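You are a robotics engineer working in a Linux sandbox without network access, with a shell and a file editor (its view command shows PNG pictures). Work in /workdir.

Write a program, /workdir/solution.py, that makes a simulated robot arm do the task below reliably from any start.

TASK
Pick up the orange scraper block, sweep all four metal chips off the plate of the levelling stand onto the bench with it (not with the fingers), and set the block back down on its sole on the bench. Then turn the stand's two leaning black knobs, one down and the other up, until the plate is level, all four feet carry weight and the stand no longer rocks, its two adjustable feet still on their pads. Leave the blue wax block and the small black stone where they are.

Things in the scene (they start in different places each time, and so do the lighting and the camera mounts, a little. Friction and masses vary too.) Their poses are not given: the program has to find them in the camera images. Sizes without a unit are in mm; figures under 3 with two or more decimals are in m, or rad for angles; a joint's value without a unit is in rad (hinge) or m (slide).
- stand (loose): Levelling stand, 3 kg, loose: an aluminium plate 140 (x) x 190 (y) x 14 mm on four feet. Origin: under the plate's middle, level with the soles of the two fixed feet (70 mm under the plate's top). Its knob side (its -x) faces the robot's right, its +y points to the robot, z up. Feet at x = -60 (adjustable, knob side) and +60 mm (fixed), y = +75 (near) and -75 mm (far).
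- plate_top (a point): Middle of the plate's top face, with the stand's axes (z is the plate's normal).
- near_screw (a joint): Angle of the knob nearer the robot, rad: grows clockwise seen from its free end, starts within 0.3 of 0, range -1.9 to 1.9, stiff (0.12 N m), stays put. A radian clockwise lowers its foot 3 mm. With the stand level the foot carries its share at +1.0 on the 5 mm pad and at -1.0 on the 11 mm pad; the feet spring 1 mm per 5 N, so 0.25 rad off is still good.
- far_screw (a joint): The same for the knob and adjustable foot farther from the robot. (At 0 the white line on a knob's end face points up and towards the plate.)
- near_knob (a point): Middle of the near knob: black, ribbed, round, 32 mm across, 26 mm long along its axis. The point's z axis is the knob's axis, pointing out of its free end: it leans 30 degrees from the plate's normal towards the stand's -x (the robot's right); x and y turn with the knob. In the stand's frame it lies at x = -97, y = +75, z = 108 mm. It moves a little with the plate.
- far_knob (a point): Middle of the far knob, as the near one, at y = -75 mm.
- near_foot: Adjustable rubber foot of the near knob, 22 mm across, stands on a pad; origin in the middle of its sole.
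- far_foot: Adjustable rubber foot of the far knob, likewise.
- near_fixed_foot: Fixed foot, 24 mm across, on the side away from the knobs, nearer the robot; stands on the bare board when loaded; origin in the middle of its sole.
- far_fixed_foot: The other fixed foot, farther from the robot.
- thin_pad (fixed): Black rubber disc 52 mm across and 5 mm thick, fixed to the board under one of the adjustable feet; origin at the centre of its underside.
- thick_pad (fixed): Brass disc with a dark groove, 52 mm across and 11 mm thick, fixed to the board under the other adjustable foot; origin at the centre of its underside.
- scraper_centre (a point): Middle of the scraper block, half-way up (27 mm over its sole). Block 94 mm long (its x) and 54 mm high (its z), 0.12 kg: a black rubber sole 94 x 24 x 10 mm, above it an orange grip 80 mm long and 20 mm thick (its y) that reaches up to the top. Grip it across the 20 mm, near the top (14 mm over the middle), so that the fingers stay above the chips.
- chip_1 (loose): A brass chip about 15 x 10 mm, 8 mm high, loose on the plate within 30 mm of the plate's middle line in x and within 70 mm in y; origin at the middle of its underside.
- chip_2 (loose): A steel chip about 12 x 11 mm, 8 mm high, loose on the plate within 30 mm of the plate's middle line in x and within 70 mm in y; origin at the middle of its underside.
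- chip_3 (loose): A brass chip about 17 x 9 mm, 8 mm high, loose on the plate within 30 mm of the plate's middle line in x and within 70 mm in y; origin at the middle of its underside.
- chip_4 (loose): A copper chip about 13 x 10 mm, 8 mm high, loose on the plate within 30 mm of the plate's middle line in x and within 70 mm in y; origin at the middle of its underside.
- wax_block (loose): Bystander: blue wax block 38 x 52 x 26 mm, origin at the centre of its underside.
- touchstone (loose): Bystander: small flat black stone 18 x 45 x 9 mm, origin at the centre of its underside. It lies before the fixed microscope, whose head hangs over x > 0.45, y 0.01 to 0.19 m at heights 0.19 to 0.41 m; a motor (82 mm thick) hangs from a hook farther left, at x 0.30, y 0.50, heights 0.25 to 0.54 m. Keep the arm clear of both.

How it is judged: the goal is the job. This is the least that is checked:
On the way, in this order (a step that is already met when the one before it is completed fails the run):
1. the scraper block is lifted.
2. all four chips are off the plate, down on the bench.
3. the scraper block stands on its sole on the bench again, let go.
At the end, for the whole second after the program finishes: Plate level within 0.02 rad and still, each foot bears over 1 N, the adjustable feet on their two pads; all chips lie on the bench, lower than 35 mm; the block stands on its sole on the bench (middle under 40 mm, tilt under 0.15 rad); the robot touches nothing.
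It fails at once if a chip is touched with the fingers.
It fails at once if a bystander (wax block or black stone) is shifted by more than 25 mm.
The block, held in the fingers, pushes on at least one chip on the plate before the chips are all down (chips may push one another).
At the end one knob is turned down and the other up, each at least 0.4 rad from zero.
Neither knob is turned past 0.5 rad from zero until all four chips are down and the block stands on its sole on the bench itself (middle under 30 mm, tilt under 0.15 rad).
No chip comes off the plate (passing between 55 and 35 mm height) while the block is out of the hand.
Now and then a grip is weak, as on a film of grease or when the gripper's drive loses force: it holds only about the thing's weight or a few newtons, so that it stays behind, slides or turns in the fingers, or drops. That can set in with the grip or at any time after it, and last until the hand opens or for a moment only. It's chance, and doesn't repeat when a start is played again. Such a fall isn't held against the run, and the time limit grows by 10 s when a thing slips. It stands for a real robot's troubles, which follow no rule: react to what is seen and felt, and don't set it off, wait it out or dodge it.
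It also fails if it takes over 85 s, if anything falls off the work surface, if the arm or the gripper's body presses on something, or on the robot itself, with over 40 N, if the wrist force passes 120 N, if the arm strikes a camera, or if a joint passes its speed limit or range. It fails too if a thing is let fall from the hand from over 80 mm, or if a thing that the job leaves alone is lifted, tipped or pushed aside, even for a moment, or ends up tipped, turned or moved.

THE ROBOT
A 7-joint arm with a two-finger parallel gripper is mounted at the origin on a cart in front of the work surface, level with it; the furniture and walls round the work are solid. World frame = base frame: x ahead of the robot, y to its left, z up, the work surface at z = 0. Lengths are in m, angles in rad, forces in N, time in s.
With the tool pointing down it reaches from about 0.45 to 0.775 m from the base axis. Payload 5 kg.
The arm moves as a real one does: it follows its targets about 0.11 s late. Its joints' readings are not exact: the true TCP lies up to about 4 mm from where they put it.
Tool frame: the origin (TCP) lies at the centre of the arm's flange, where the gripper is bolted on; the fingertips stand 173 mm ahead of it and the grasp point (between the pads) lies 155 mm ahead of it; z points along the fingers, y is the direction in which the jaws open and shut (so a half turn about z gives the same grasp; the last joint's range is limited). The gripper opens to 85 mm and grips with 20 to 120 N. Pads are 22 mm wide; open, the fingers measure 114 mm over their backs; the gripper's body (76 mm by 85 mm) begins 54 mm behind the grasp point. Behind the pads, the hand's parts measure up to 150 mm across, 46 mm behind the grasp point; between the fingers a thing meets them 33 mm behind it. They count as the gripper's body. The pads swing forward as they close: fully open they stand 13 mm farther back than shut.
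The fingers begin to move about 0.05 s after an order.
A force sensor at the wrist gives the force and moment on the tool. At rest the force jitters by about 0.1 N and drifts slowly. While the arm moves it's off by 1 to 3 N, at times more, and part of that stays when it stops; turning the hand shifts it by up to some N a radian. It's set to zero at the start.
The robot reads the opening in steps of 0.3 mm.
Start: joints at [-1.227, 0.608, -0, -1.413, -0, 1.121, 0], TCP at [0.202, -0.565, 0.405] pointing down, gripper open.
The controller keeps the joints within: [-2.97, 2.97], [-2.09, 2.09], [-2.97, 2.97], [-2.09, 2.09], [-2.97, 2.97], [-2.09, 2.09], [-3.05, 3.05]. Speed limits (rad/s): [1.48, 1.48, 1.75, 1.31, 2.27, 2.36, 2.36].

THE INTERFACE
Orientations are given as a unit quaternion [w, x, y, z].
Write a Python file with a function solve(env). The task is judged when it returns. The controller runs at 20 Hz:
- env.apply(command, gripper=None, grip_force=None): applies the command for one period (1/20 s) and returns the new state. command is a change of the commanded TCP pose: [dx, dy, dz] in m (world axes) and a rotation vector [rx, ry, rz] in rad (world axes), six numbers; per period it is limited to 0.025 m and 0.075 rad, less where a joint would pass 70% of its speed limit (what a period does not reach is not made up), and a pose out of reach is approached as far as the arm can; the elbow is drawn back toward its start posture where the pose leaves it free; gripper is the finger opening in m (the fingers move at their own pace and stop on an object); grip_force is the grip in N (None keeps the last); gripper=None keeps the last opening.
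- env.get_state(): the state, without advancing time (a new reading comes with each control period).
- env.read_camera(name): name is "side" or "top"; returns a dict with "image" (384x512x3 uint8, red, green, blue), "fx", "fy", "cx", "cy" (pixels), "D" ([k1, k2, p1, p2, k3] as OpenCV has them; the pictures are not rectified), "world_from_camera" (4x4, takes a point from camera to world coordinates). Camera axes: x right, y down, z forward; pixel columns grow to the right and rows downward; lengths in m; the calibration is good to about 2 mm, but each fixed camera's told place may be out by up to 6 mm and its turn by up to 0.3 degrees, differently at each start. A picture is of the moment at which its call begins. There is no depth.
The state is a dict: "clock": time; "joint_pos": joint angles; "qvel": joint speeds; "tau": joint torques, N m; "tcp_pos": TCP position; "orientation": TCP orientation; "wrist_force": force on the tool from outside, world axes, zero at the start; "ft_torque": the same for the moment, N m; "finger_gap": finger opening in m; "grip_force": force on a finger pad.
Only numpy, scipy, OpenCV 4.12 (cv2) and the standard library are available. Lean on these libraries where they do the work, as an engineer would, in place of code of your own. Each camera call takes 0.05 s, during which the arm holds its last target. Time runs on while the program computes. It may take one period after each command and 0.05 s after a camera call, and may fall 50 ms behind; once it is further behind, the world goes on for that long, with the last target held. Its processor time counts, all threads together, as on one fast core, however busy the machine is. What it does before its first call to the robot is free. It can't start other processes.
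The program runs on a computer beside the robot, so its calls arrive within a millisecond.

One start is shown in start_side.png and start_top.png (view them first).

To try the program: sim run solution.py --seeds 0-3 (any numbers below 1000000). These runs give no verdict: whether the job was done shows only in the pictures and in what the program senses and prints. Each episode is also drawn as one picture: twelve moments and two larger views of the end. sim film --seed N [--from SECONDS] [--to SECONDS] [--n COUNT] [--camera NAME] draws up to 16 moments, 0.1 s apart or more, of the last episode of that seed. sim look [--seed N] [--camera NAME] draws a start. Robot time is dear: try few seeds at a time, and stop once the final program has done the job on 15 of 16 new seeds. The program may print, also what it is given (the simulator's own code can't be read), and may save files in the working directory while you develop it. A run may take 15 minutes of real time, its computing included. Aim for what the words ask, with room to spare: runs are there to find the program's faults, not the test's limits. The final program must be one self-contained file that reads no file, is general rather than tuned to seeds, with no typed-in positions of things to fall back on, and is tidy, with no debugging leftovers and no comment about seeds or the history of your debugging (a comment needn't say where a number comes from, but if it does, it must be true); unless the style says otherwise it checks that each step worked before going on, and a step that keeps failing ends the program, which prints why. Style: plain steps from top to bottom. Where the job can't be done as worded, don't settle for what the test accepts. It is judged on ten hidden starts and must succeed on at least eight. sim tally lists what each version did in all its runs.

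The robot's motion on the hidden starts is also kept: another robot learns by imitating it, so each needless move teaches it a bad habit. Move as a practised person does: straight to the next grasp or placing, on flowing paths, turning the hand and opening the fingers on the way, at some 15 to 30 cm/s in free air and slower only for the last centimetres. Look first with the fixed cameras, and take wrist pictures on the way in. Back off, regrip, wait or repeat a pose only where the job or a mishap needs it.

View /workdir/start_side.png

View /workdir/start_top.png

```bash
cd /workdir; ls -la; sim --help; sim run --help; sim look --help; sim film --help; nproc; python3 -V; python3 -c "import numpy,scipy,cv2;print(numpy.__version__,scipy.__version__,cv2.__version__)"; pip list 2>/dev/null
```

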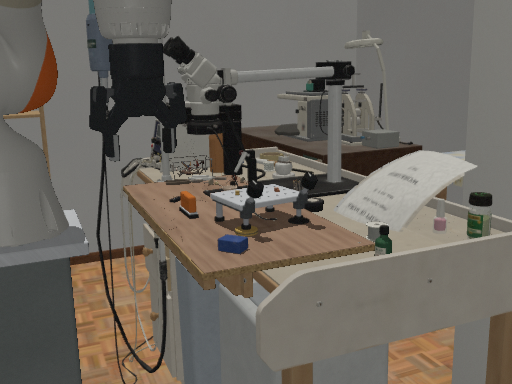

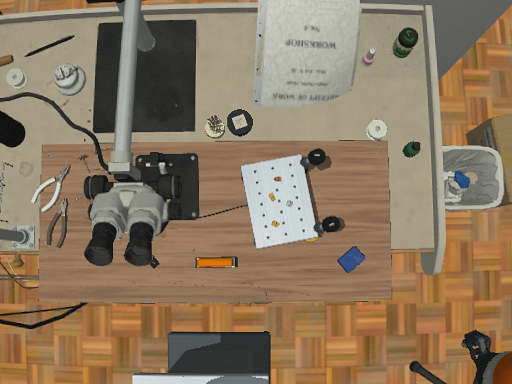

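```text
total 552
drwxr-xr-x  3 agent agent   4096 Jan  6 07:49 .
drwxr-xr-x 23 root  root    4096 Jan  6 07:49 ..
drwxr-xr-x  2 agent agent   4096 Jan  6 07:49 pics
-rw-r--r--  1 agent agent 261425 Jan  1  1970 start_side.png
-rw-r--r--  1 agent agent 287883 Jan  1  1970 start_top.png
usage: sim [-h] {run,look,film,tally} ...

positional arguments:
  {run,look,film,tally}

options:
  -h, --help            show this help message and exit
usage: sim run [-h] [--seeds SEEDS] [--film] program

positional arguments:
  program

options:
  -h, --help     show this help message and exit
  --seeds SEEDS
  --film
usage: sim look [-h] [--seed SEED] [--camera CAMERA]

options:
  -h, --help       show this help message and exit
  --seed SEED
  --camera CAMERA
usage: sim film [-h] [--seed SEED] [--from START] [--to STOP] [--n N]
                [--camera CAMERA]

options:
  -h, --help       show this help message and exit
  --seed SEED
  --from START
  --to STOP
  --n N
  --camera CAMERA
4
Python 3.13.15
2.3.5 1.16.1 4.12.0
```

```bash
cd /workdir; for s in 0 1 2; do sim look --seed $s; done; sim look --seed 3 --camera top; ls -la pics; sim tally
cat > grab.py <<'E'
import numpy as np, pickle, time, os
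def solve(env):
    s=env.get_state(); print(s)
    d={n:env.read_camera(n) for n in ("side","top")}
    d['top2']=env.read_camera('top')
    for n in ("side","top"): print(n,{k:v for k,v in d[n].items() if k!='image'})
    os.makedirs('data',exist_ok=True)
    i=len(os.listdir('data'))
    pickle.dump(d,open(f'data/g{time.time():.3f}.pkl','wb'))
E
sim run grab.py --seeds 0-1; ls data pics
```

```text
picture: /workdir/pics/look_1.png
picture: /workdir/pics/look_2.png
picture: /workdir/pics/look_3.png
picture: /workdir/pics/look_4.png
total 1056
drwxr-xr-x 2 agent agent   4096 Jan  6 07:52 .
drwxr-xr-x 3 agent agent   4096 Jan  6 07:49 ..
-rw-r--r-- 1 agent agent 257709 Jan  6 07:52 look_1.png
-rw-r--r-- 1 agent agent 261819 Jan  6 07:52 look_2.png
-rw-r--r-- 1 agent agent 259600 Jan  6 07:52 look_3.png
-rw-r--r-- 1 agent agent 288189 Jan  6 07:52 look_4.png
no runs yet
seed 0: ran (1.45 s)
  peaks (forces smoothed over 0.04 s; joint_speed as a share of its limit): {'wrist_N': 0.04, 'joint_speed': 0.0}
  printed:
    {'clock': 0.0, 'joint_pos': array([-1.22701018e+00,  6.07794520e-01,  1.95660135e-05, -1.41319569e+00,
           -3.29738104e-08,  1.12057474e+00,  1.92010541e-05]), 'qvel': array([-0.00339626, -0.00150801, -0.00288261, -0.00045473,  0.00184546,
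            0.00525671,  0.00068159]), 'tau': array([-6.14927689e-02, -5.80818685e+01, -4.46404279e-01,  2.38341626e+01,
           -6.43184919e-01,  2.10757904e-02,  5.83733461e-02]), 'tcp_pos': array([ 0.20223873, -0.56488159,  0.40472593]), 'orientation': array([ 3.41905158e-06,  8.17634136e-01, -5.75738152e-01,  1.45337298e-05]), 'wrist_force': array([0., 0., 0.]), 'ft_torque': array([-0.00338821, -0.00219162, -0.00509641]), 'grip_force': 0.0, 'finger_gap': 0.08550500000000001}
    side {'fx': 545.4675764611053, 'fy': 545.4675764611053, 'cx': 248.57842717888155, 'cy': 181.62340016293163, 'D': array([-0.00120775,  0.        ,  0.        ,  0.        ,  0.        ]), 'world_from_camera': array([[ 0.92714781, -0.09288137,  0.36300136,  0.04487836],
           [-0.37400094, -0.17042705,  0.91163475, -1.34783743],
           [-0.02280864, -0.98098301, -0.19274879,  0.34592345],
           [ 0.        ,  0.        ,  0.        ,  1.        ]])}
    top {'fx': 614.4882560482383, 'fy': 614.4882560482383, 'cx': 255.4501361703805, 'cy': 202.971922207588, 'D': array([-0.25064172,  0.        ,  0.        ,  0.        ,  0.        ]), 'world_from_camera': array([[ 0.00267183, -0.99579795,  0.09153852,  0.4166466 ],
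           [-0.99999496, -0.00281744, -0.00146155, -0.12303597],
           [ 0.00171331, -0.09153415, -0.99580046,  1.39989317],
           [ 0.        ,  0.        ,  0.        ,  1.        ]])}
seed 1: ran (1.45 s)
  peaks (forces smoothed over 0.04 s; joint_speed as a share of its limit): {'wrist_N': 0.04, 'joint_speed': 0.0}
  printed:
    {'clock': 0.0, 'joint_pos': array([-1.22699782e+00,  6.07805841e-01,  2.33841496e-06, -1.41320799e+00,
            3.45664597e-06,  1.12060741e+00, -5.21589606e-06]), 'qvel': array([-0.0028748 , -0.00018368,  0.00392091,  0.00263023,  0.00229309,
            0.0025499 ,  0.00170323]), 'tau': array([-5.29737535e-02, -5.80184789e+01, -4.15930604e-01,  2.39096208e+01,
           -5.86718299e-01,  4.54218245e-02,  5.73808360e-02]), 'tcp_pos': array([ 0.20223605, -0.5648748 ,  0.40471471]), 'orientation': array([-1.00479500e-05,  8.17640213e-01, -5.75729522e-01, -1.04072082e-05]), 'wrist_force': array([0., 0., 0.]), 'ft_torque': array([ 0.00502919, -0.01150655,  0.00340433]), 'grip_force': 0.0, 'finger_gap': 0.08550500000000001}
    side {'fx': 545.4675764611053, 'fy': 545.4675764611053, 'cx': 248.57842717888155, 'cy': 181.62340016293163, 'D': array([-0.00120775,  0.        ,  0.        ,  0.        ,  0.        ]), 'world_from_camera': array([[ 0.93134878, -0.09164836,  0.35240605,  0.06246067],
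           [-0.36397731, -0.20644441,  0.90824073, -1.34284583],
           [-0.01048651, -0.9741567 , -0.22562968,  0.36912602],
           [ 0.        ,  0.        ,  0.        ,  1.        ]])}
    top {'fx': 614.4882560482383, 'fy': 614.4882560482383, 'cx': 255.4501361703805, 'cy': 202.971922207588, 'D': array([-0.25064172,  0.        ,  0.        ,  0.        ,  0.        ]), 'world_from_camera': array([[-0.01927893, -0.99756705,  0.06699474,  0.41642283],
           [-0.99980025,  0.01888214, -0.00655094, -0.13372657],
           [ 0.00526999, -0.06710765, -0.99773182,  1.39540942],
           [ 0.        ,  0.        ,  0.        ,  1.        ]])}
2 run
data:
g1799221969.417.pkl
g1799221969.536.pkl

pics:
look_1.png
look_2.png
look_3.png
look_4.png
```

```bash
cd /workdir; sed -i 's/; print(s)//; /for n in ("side","top"): print/d' grab.py; sim run grab.py --seeds 2-11 | grep -c ran; ls data; cat > viz.py <<'E'
import pickle,glob,cv2,numpy as np
D=[pickle.load(open(f,'rb')) for f in sorted(glob.glob('data/g*.pkl'))]
if __name__=='__main__':
    t=[cv2.resize(d['top']['image'][120:320,130:410,::-1],None,fx=2,fy=2,interpolation=cv2.INTER_CUBIC) for d in D]
    cv2.imwrite('pics/tops.png',np.vstack([np.hstack(t[i:i+3]) for i in range(0,12,3)]))
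    t=[cv2.resize(d['side']['image'][140:290,140:380,::-1],None,fx=2.5,fy=2.5,interpolation=cv2.INTER_CUBIC) for d in D]
    cv2.imwrite('pics/sides.png',np.vstack([np.hstack(t[i:i+3]) for i in range(0,12,3)]))
E
python3 viz.py
```

View /workdir/pics/tops.png

View /workdir/pics/sides.png

```text
10
g1799221969.417.pkl
g1799221969.536.pkl
g1799221983.578.pkl
g1799221983.871.pkl
g1799221985.633.pkl
g1799221985.787.pkl
g1799221988.918.pkl
g1799221989.316.pkl
g1799221991.108.pkl
g1799221991.145.pkl
g1799221993.058.pkl
g1799221993.353.pkl
```

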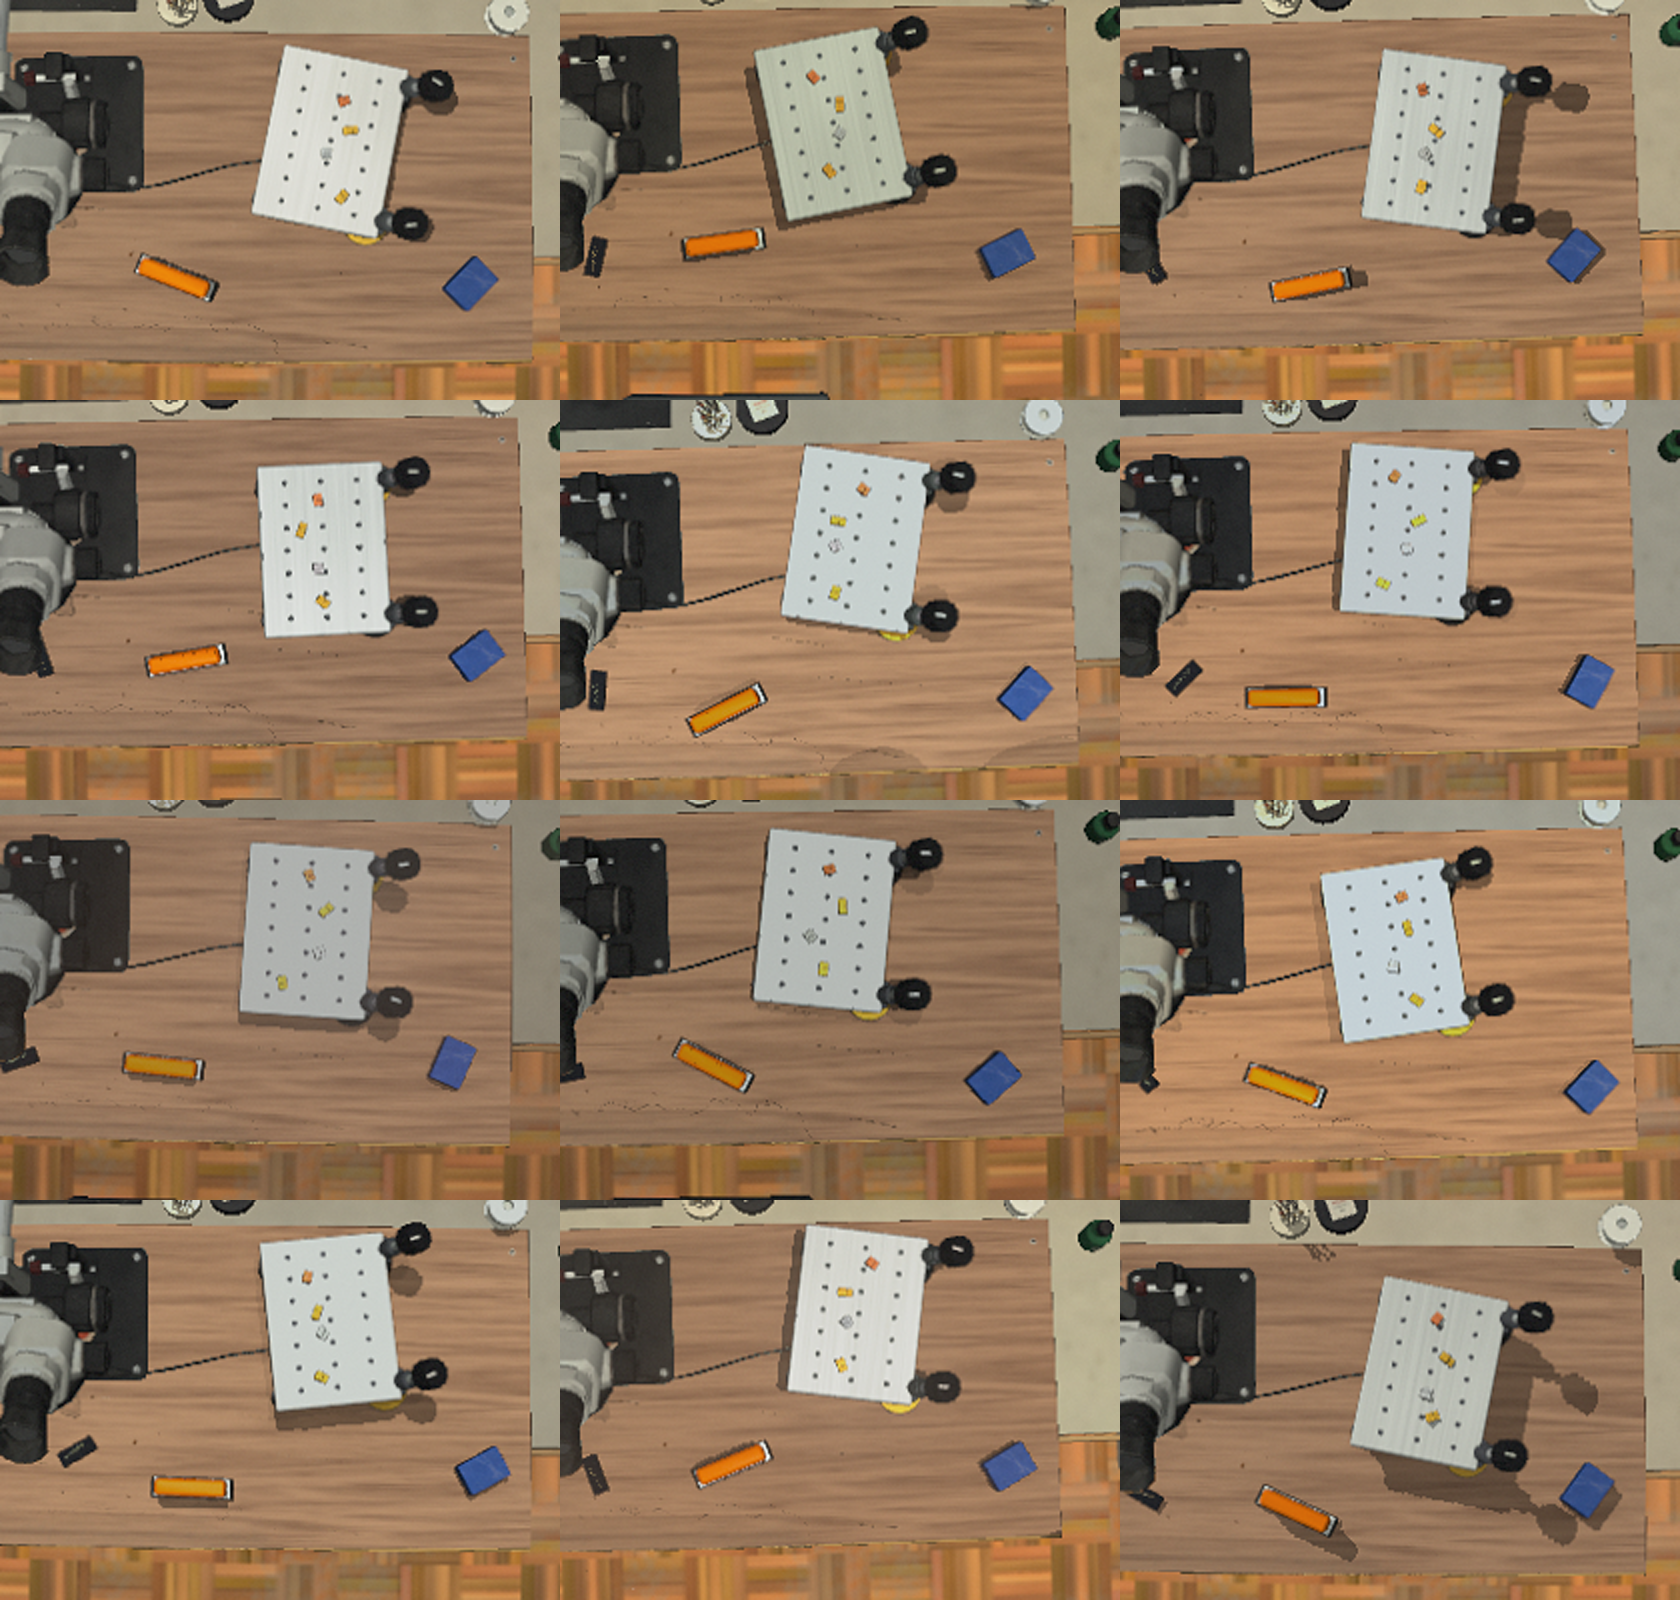

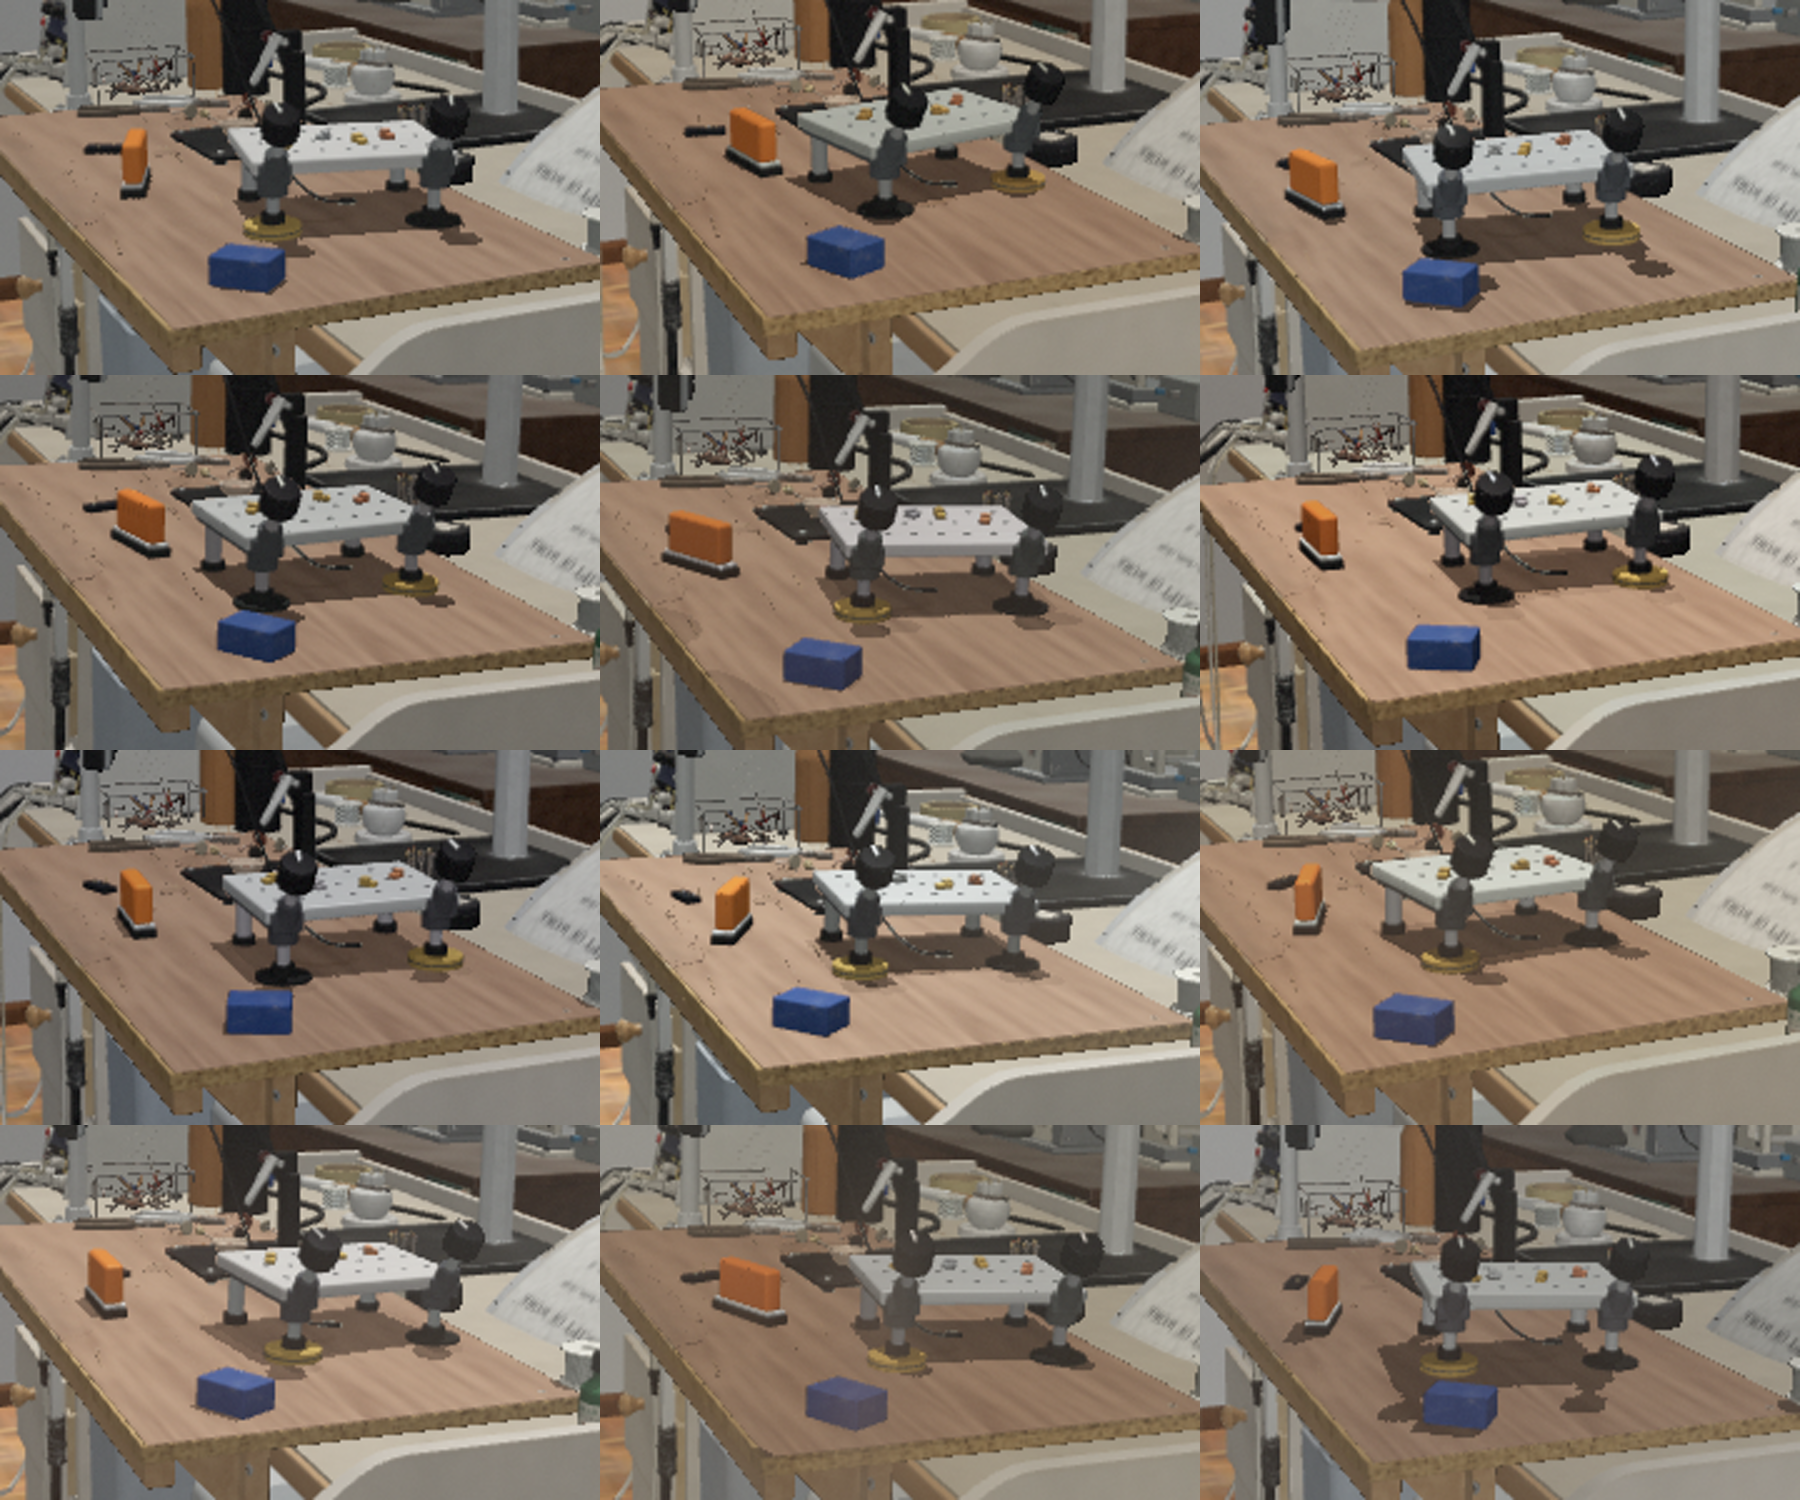

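```bash
cd /workdir; cat > v2.py <<'E'
from viz import *
def proj(c,P):
    T=np.linalg.inv(c['world_from_camera']);K=np.array([[c['fx'],0,c['cx']],[0,c['fy'],c['cy']],[0,0,1]])
    return cv2.projectPoints(P.reshape(-1,3),cv2.Rodrigues(T[:3,:3])[0],T[:3,3],K,c['D'])[0].reshape(P.shape[:-1]+(2,))
def rect(c,z):
    x,y=np.meshgrid(np.arange(.8,.3,-.001),np.arange(.2,-.5,-.001),indexing='ij')
    m=proj(c,np.stack([x,y,0*x+z],-1)).astype('f4')
    im=cv2.remap(c['image'][...,::-1].copy(),m,None,cv2.INTER_CUBIC)
    for i in range(0,700,100): cv2.line(im,(i,0),(i,500),(255,255,0),1); cv2.putText(im,'%.1f'%(.2-i/1000),(i,12),0,.4,(0,0,255))
    for i in range(0,500,100): cv2.line(im,(0,i),(700,i),(255,255,0),1); cv2.putText(im,'%.1f'%(.8-i/1000),(0,i+12),0,.4,(0,0,255))
    return im
if __name__=='__main__':
    cv2.imwrite('pics/rect.png',np.vstack([np.hstack([rect(D[i]['top'],0),rect(D[i]['top'],.07)]) for i in (0,1,11)]))
    a=cv2.resize(D[0]['top']['image'][130:280,190:370,::-1],None,fx=7,fy=7,interpolation=cv2.INTER_NEAREST)
    b=cv2.resize(D[1]['side']['image'][155:245,180:360,::-1],None,fx=7,fy=7,interpolation=cv2.INTER_NEAREST)
    cv2.imwrite('pics/zoom.png',np.vstack([a,b]))
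    print((D[0]['top']['image'].astype(float)-D[0]['top2']['image']).std())
E
python3 v2.py
```

View /workdir/pics/rect.png

View /workdir/pics/zoom.png

```text
1.594677856037896
```

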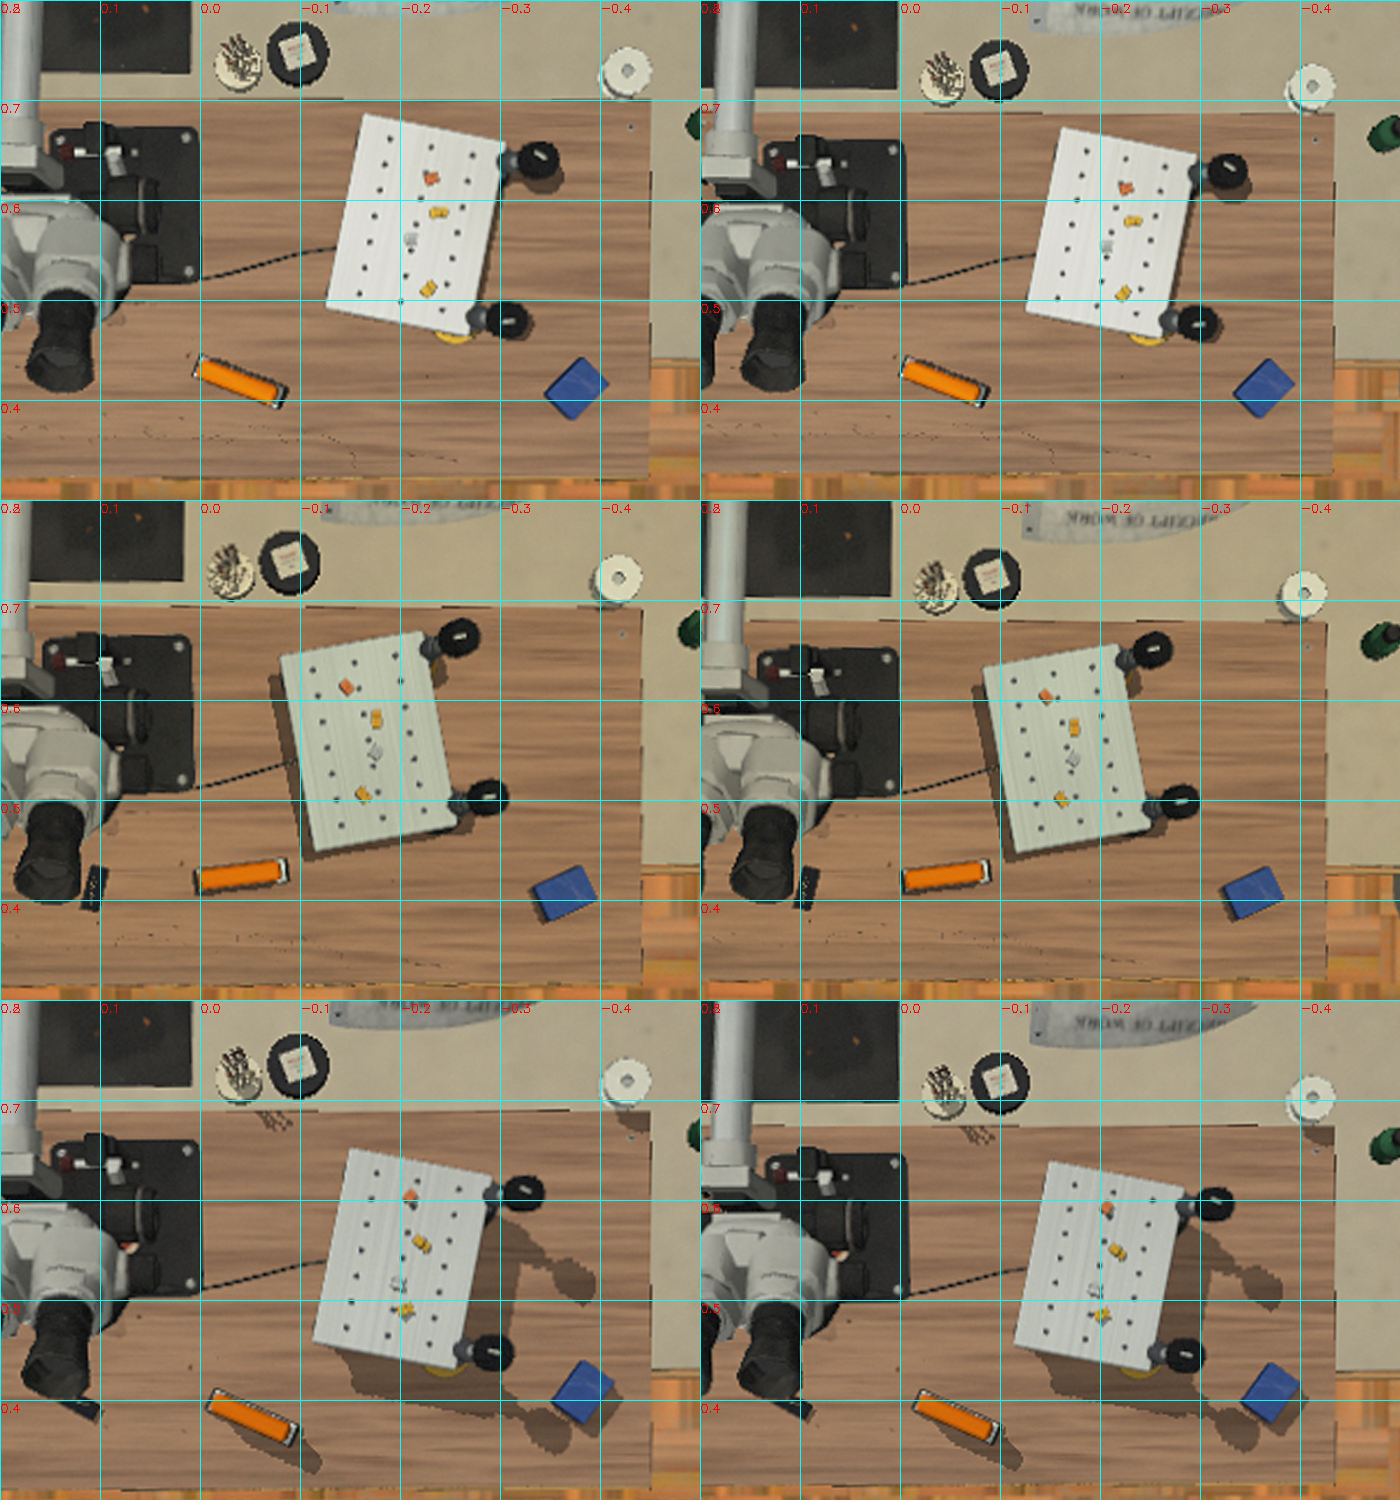

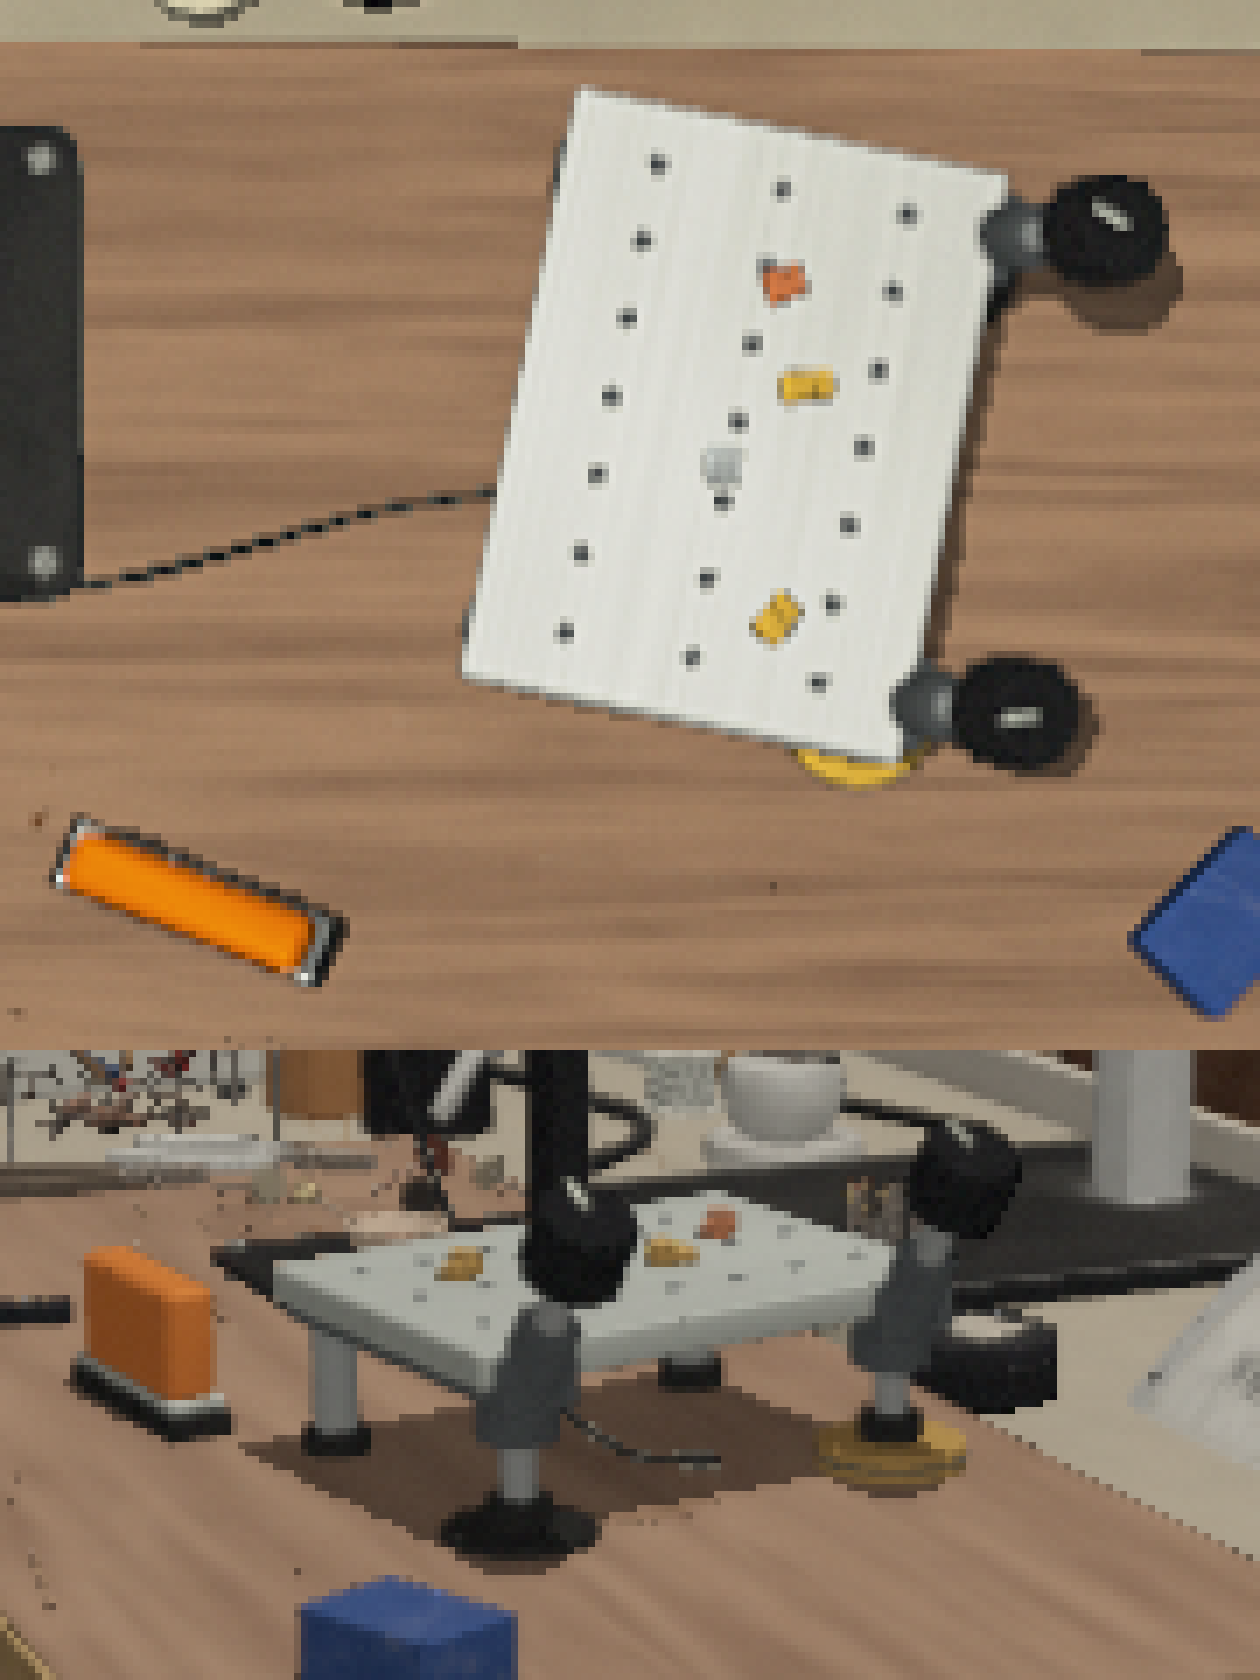

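```bash
cd /workdir; cat > p1.py <<'E'
from v2 import *
from scipy.spatial.transform import Rotation as Rot
import time
def frame(x,y,z,yaw):
    T=np.eye(4);T[:3,:3]=Rot.from_euler('z',yaw).as_matrix();T[:3,3]=x,y,z;return T
def patch(c,T,hx,hy,res):
    x,y=np.meshgrid(np.arange(-hx,hx+res/2,res),np.arange(-hy,hy+res/2,res))
    P=np.stack([x,y,0*x],-1)@T[:3,:3].T+T[:3,3]
    return cv2.remap(c['image'],proj(c,P).astype('f4'),None,cv2.INTER_CUBIC),x,y
def stand(c):
    im,x,y=patch(c,frame(.55,-.1,.07,0),.3,.45,.003)
    b=im.min(2).astype('f4');best=(-1,)
    u,v=np.meshgrid(*[np.arange(-44,45)*.003]*2)
    for yaw in np.radians(np.arange(54,127,3)):
        a,bb=u*np.cos(yaw)+v*np.sin(yaw),-u*np.sin(yaw)+v*np.cos(yaw)
        d=np.maximum(abs(a)-.07,abs(bb)-.095)
        t=np.clip(.5-d/.003,0,1).astype('f4')
        _,s,_,(i,j)=cv2.minMaxLoc(cv2.matchTemplate(b,t,cv2.TM_CCOEFF_NORMED))
        best=max(best,(s,.55+x[j+44,i+44],-.1+y[j+44,i+44],yaw))
    return best
outs=[];ks=[]
for d in D:
    c=d['top'];s,X,Y,yaw=stand(c)
    G=np.array([(a,b) for a in(-.04,0,.04) for b in np.arange(-3,4)*.025])
    for it in range(2):
        T=frame(X,Y,.07,yaw);im,x,y=patch(c,T,.06,.09,.0005)
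        g=cv2.GaussianBlur(im.max(2).astype('f4'),(0,0),2);bg=np.median(g);A=[];B=[]
        for h in G:
            m=np.hypot(x-h[0],y-h[1])<.007;w=np.clip(.85*bg-g[m],0,None)
            if w.sum()>0:A.append(h);B.append([x[m]@w/w.sum(),y[m]@w/w.sum()])
        A=np.array(A);B=np.array(B)
        M,inl=cv2.estimateAffinePartial2D(A*1e3,B*1e3,ransacReprojThreshold=1.)
        M2,_=cv2.estimateAffine2D(A*1e3,B*1e3,ransacReprojThreshold=1.)
        X,Y,_=T[:3,:3]@[M[0,2]/1e3,M[1,2]/1e3,0]+T[:3,3];yaw+=np.arctan2(M[1,0],M[0,0])
    T=frame(X,Y,0,yaw);ax=np.array([-.5,0,.866])
    wr=[T[:3,:3]@(np.array([-.097,yy,.108])+.288*ax)+T[:3,3] for yy in(.075,-.075)]
    im,x,y=patch(c,frame(.55,-.1,.054,0),.3,.45,.001);f=im.astype(float)
    m=((f[...,0]-f[...,2])>.72*f[...,0])&(f[...,0]>90);n,l,st,ce=cv2.connectedComponentsWithStats(m.astype('u1'))
    k=1+st[1:,4].argmax();r=cv2.minAreaRect(np.argwhere(l==k)[:,::-1].astype('f4'))
    bx,by=.25+r[0][0]/1e3,-.55+r[0][1]/1e3
    print('%.2f stand %.3f %.3f %.1f inl %d'%(s,X,Y,np.degrees(yaw)-90,inl.sum()),np.diag(M2).round(3),'wrist',[round(np.linalg.norm(w-[0,0,.36]),3) for w in wr],'block %.3f %.3f r %.3f'%(bx,by,np.hypot(bx,by)),np.round(r[1]),round(r[2]))
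    outs.append(patch(c,frame(X,Y,.07,yaw),.13,.11,.0007)[0])
    row=[]
    for cam in('top','side'):
      for yy in(.075,-.075):
        K=np.eye(4);K[:3,:3]=Rot.from_euler('y',-30,degrees=True).as_matrix();K[:3,3]=np.array([-.097,yy,.108])+.013*ax
        p=patch(d[cam],T@K,.025,.025,.00025)[0].copy();cv2.circle(p,(100,100),64,(0,255,0),1);cv2.circle(p,(100,100),1,(255,0,0),1);row.append(p)
    ks.append(np.hstack(row))
    im,x,y=patch(c,frame(.55,-.1,0,0),.3,.45,.001)
cv2.imwrite('pics/a.png',np.vstack([np.hstack(outs[i:i+4]) for i in(0,4,8)])[...,::-1])
cv2.imwrite('pics/b.png',np.vstack([np.hstack(ks[i:i+2]) for i in range(0,12,2)])[...,::-1])
E
python3 p1.py
```

View /workdir/pics/a.png

View /workdir/pics/b.png

```text
0.91 stand 0.568 -0.211 -11.2 inl 21 [1.    0.998] wrist [np.float64(0.623), np.float64(0.753)] block 0.418 -0.040 r 0.420 [79. 21.] 69
0.86 stand 0.553 -0.166 10.3 inl 20 [0.995 0.999] wrist [np.float64(0.668), np.float64(0.775)] block 0.425 -0.042 r 0.427 [21. 80.] 7
0.91 stand 0.550 -0.208 -9.3 inl 19 [1.001 1.005] wrist [np.float64(0.616), np.float64(0.743)] block 0.395 -0.063 r 0.400 [20. 79.] 10
0.92 stand 0.538 -0.218 1.9 inl 20 [1.    1.003] wrist [np.float64(0.659), np.float64(0.77)] block 0.417 -0.062 r 0.421 [20. 79.] 9
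0.85 stand 0.573 -0.196 -10.0 inl 21 [0.996 0.992] wrist [np.float64(0.621), np.float64(0.752)] block 0.391 -0.047 r 0.393 [20. 80.] 25
0.86 stand 0.568 -0.181 -5.0 inl 20 [0.994 1.   ] wrist [np.float64(0.629), np.float64(0.755)] block 0.386 -0.039 r 0.388 [78. 20.] 90
0.91 stand 0.559 -0.208 -2.6 inl 21 [1.001 1.004] wrist [np.float64(0.651), np.float64(0.77)] block 0.405 -0.048 r 0.408 [80. 19.] 85
0.88 stand 0.567 -0.176 -6.4 inl 20 [0.999 0.996] wrist [np.float64(0.619), np.float64(0.747)] block 0.410 -0.051 r 0.413 [78. 20.] 62
0.91 stand 0.551 -0.174 6.6 inl 21 [0.998 0.999] wrist [np.float64(0.657), np.float64(0.768)] block 0.404 -0.047 r 0.407 [80. 20.] 69
0.87 stand 0.583 -0.208 6.2 inl 21 [0.999 0.997] wrist [np.float64(0.702), np.float64(0.813)] block 0.397 -0.054 r 0.401 [20. 80.] 0
0.88 stand 0.579 -0.212 -8.3 inl 20 [0.998 0.995] wrist [np.float64(0.644), np.float64(0.772)] block 0.416 -0.065 r 0.421 [20. 79.] 21
0.91 stand 0.535 -0.199 -11.0 inl 19 [1.001 0.997] wrist [np.float64(0.592), np.float64(0.72)] block 0.383 -0.053 r 0.387 [79. 20.] 66
```

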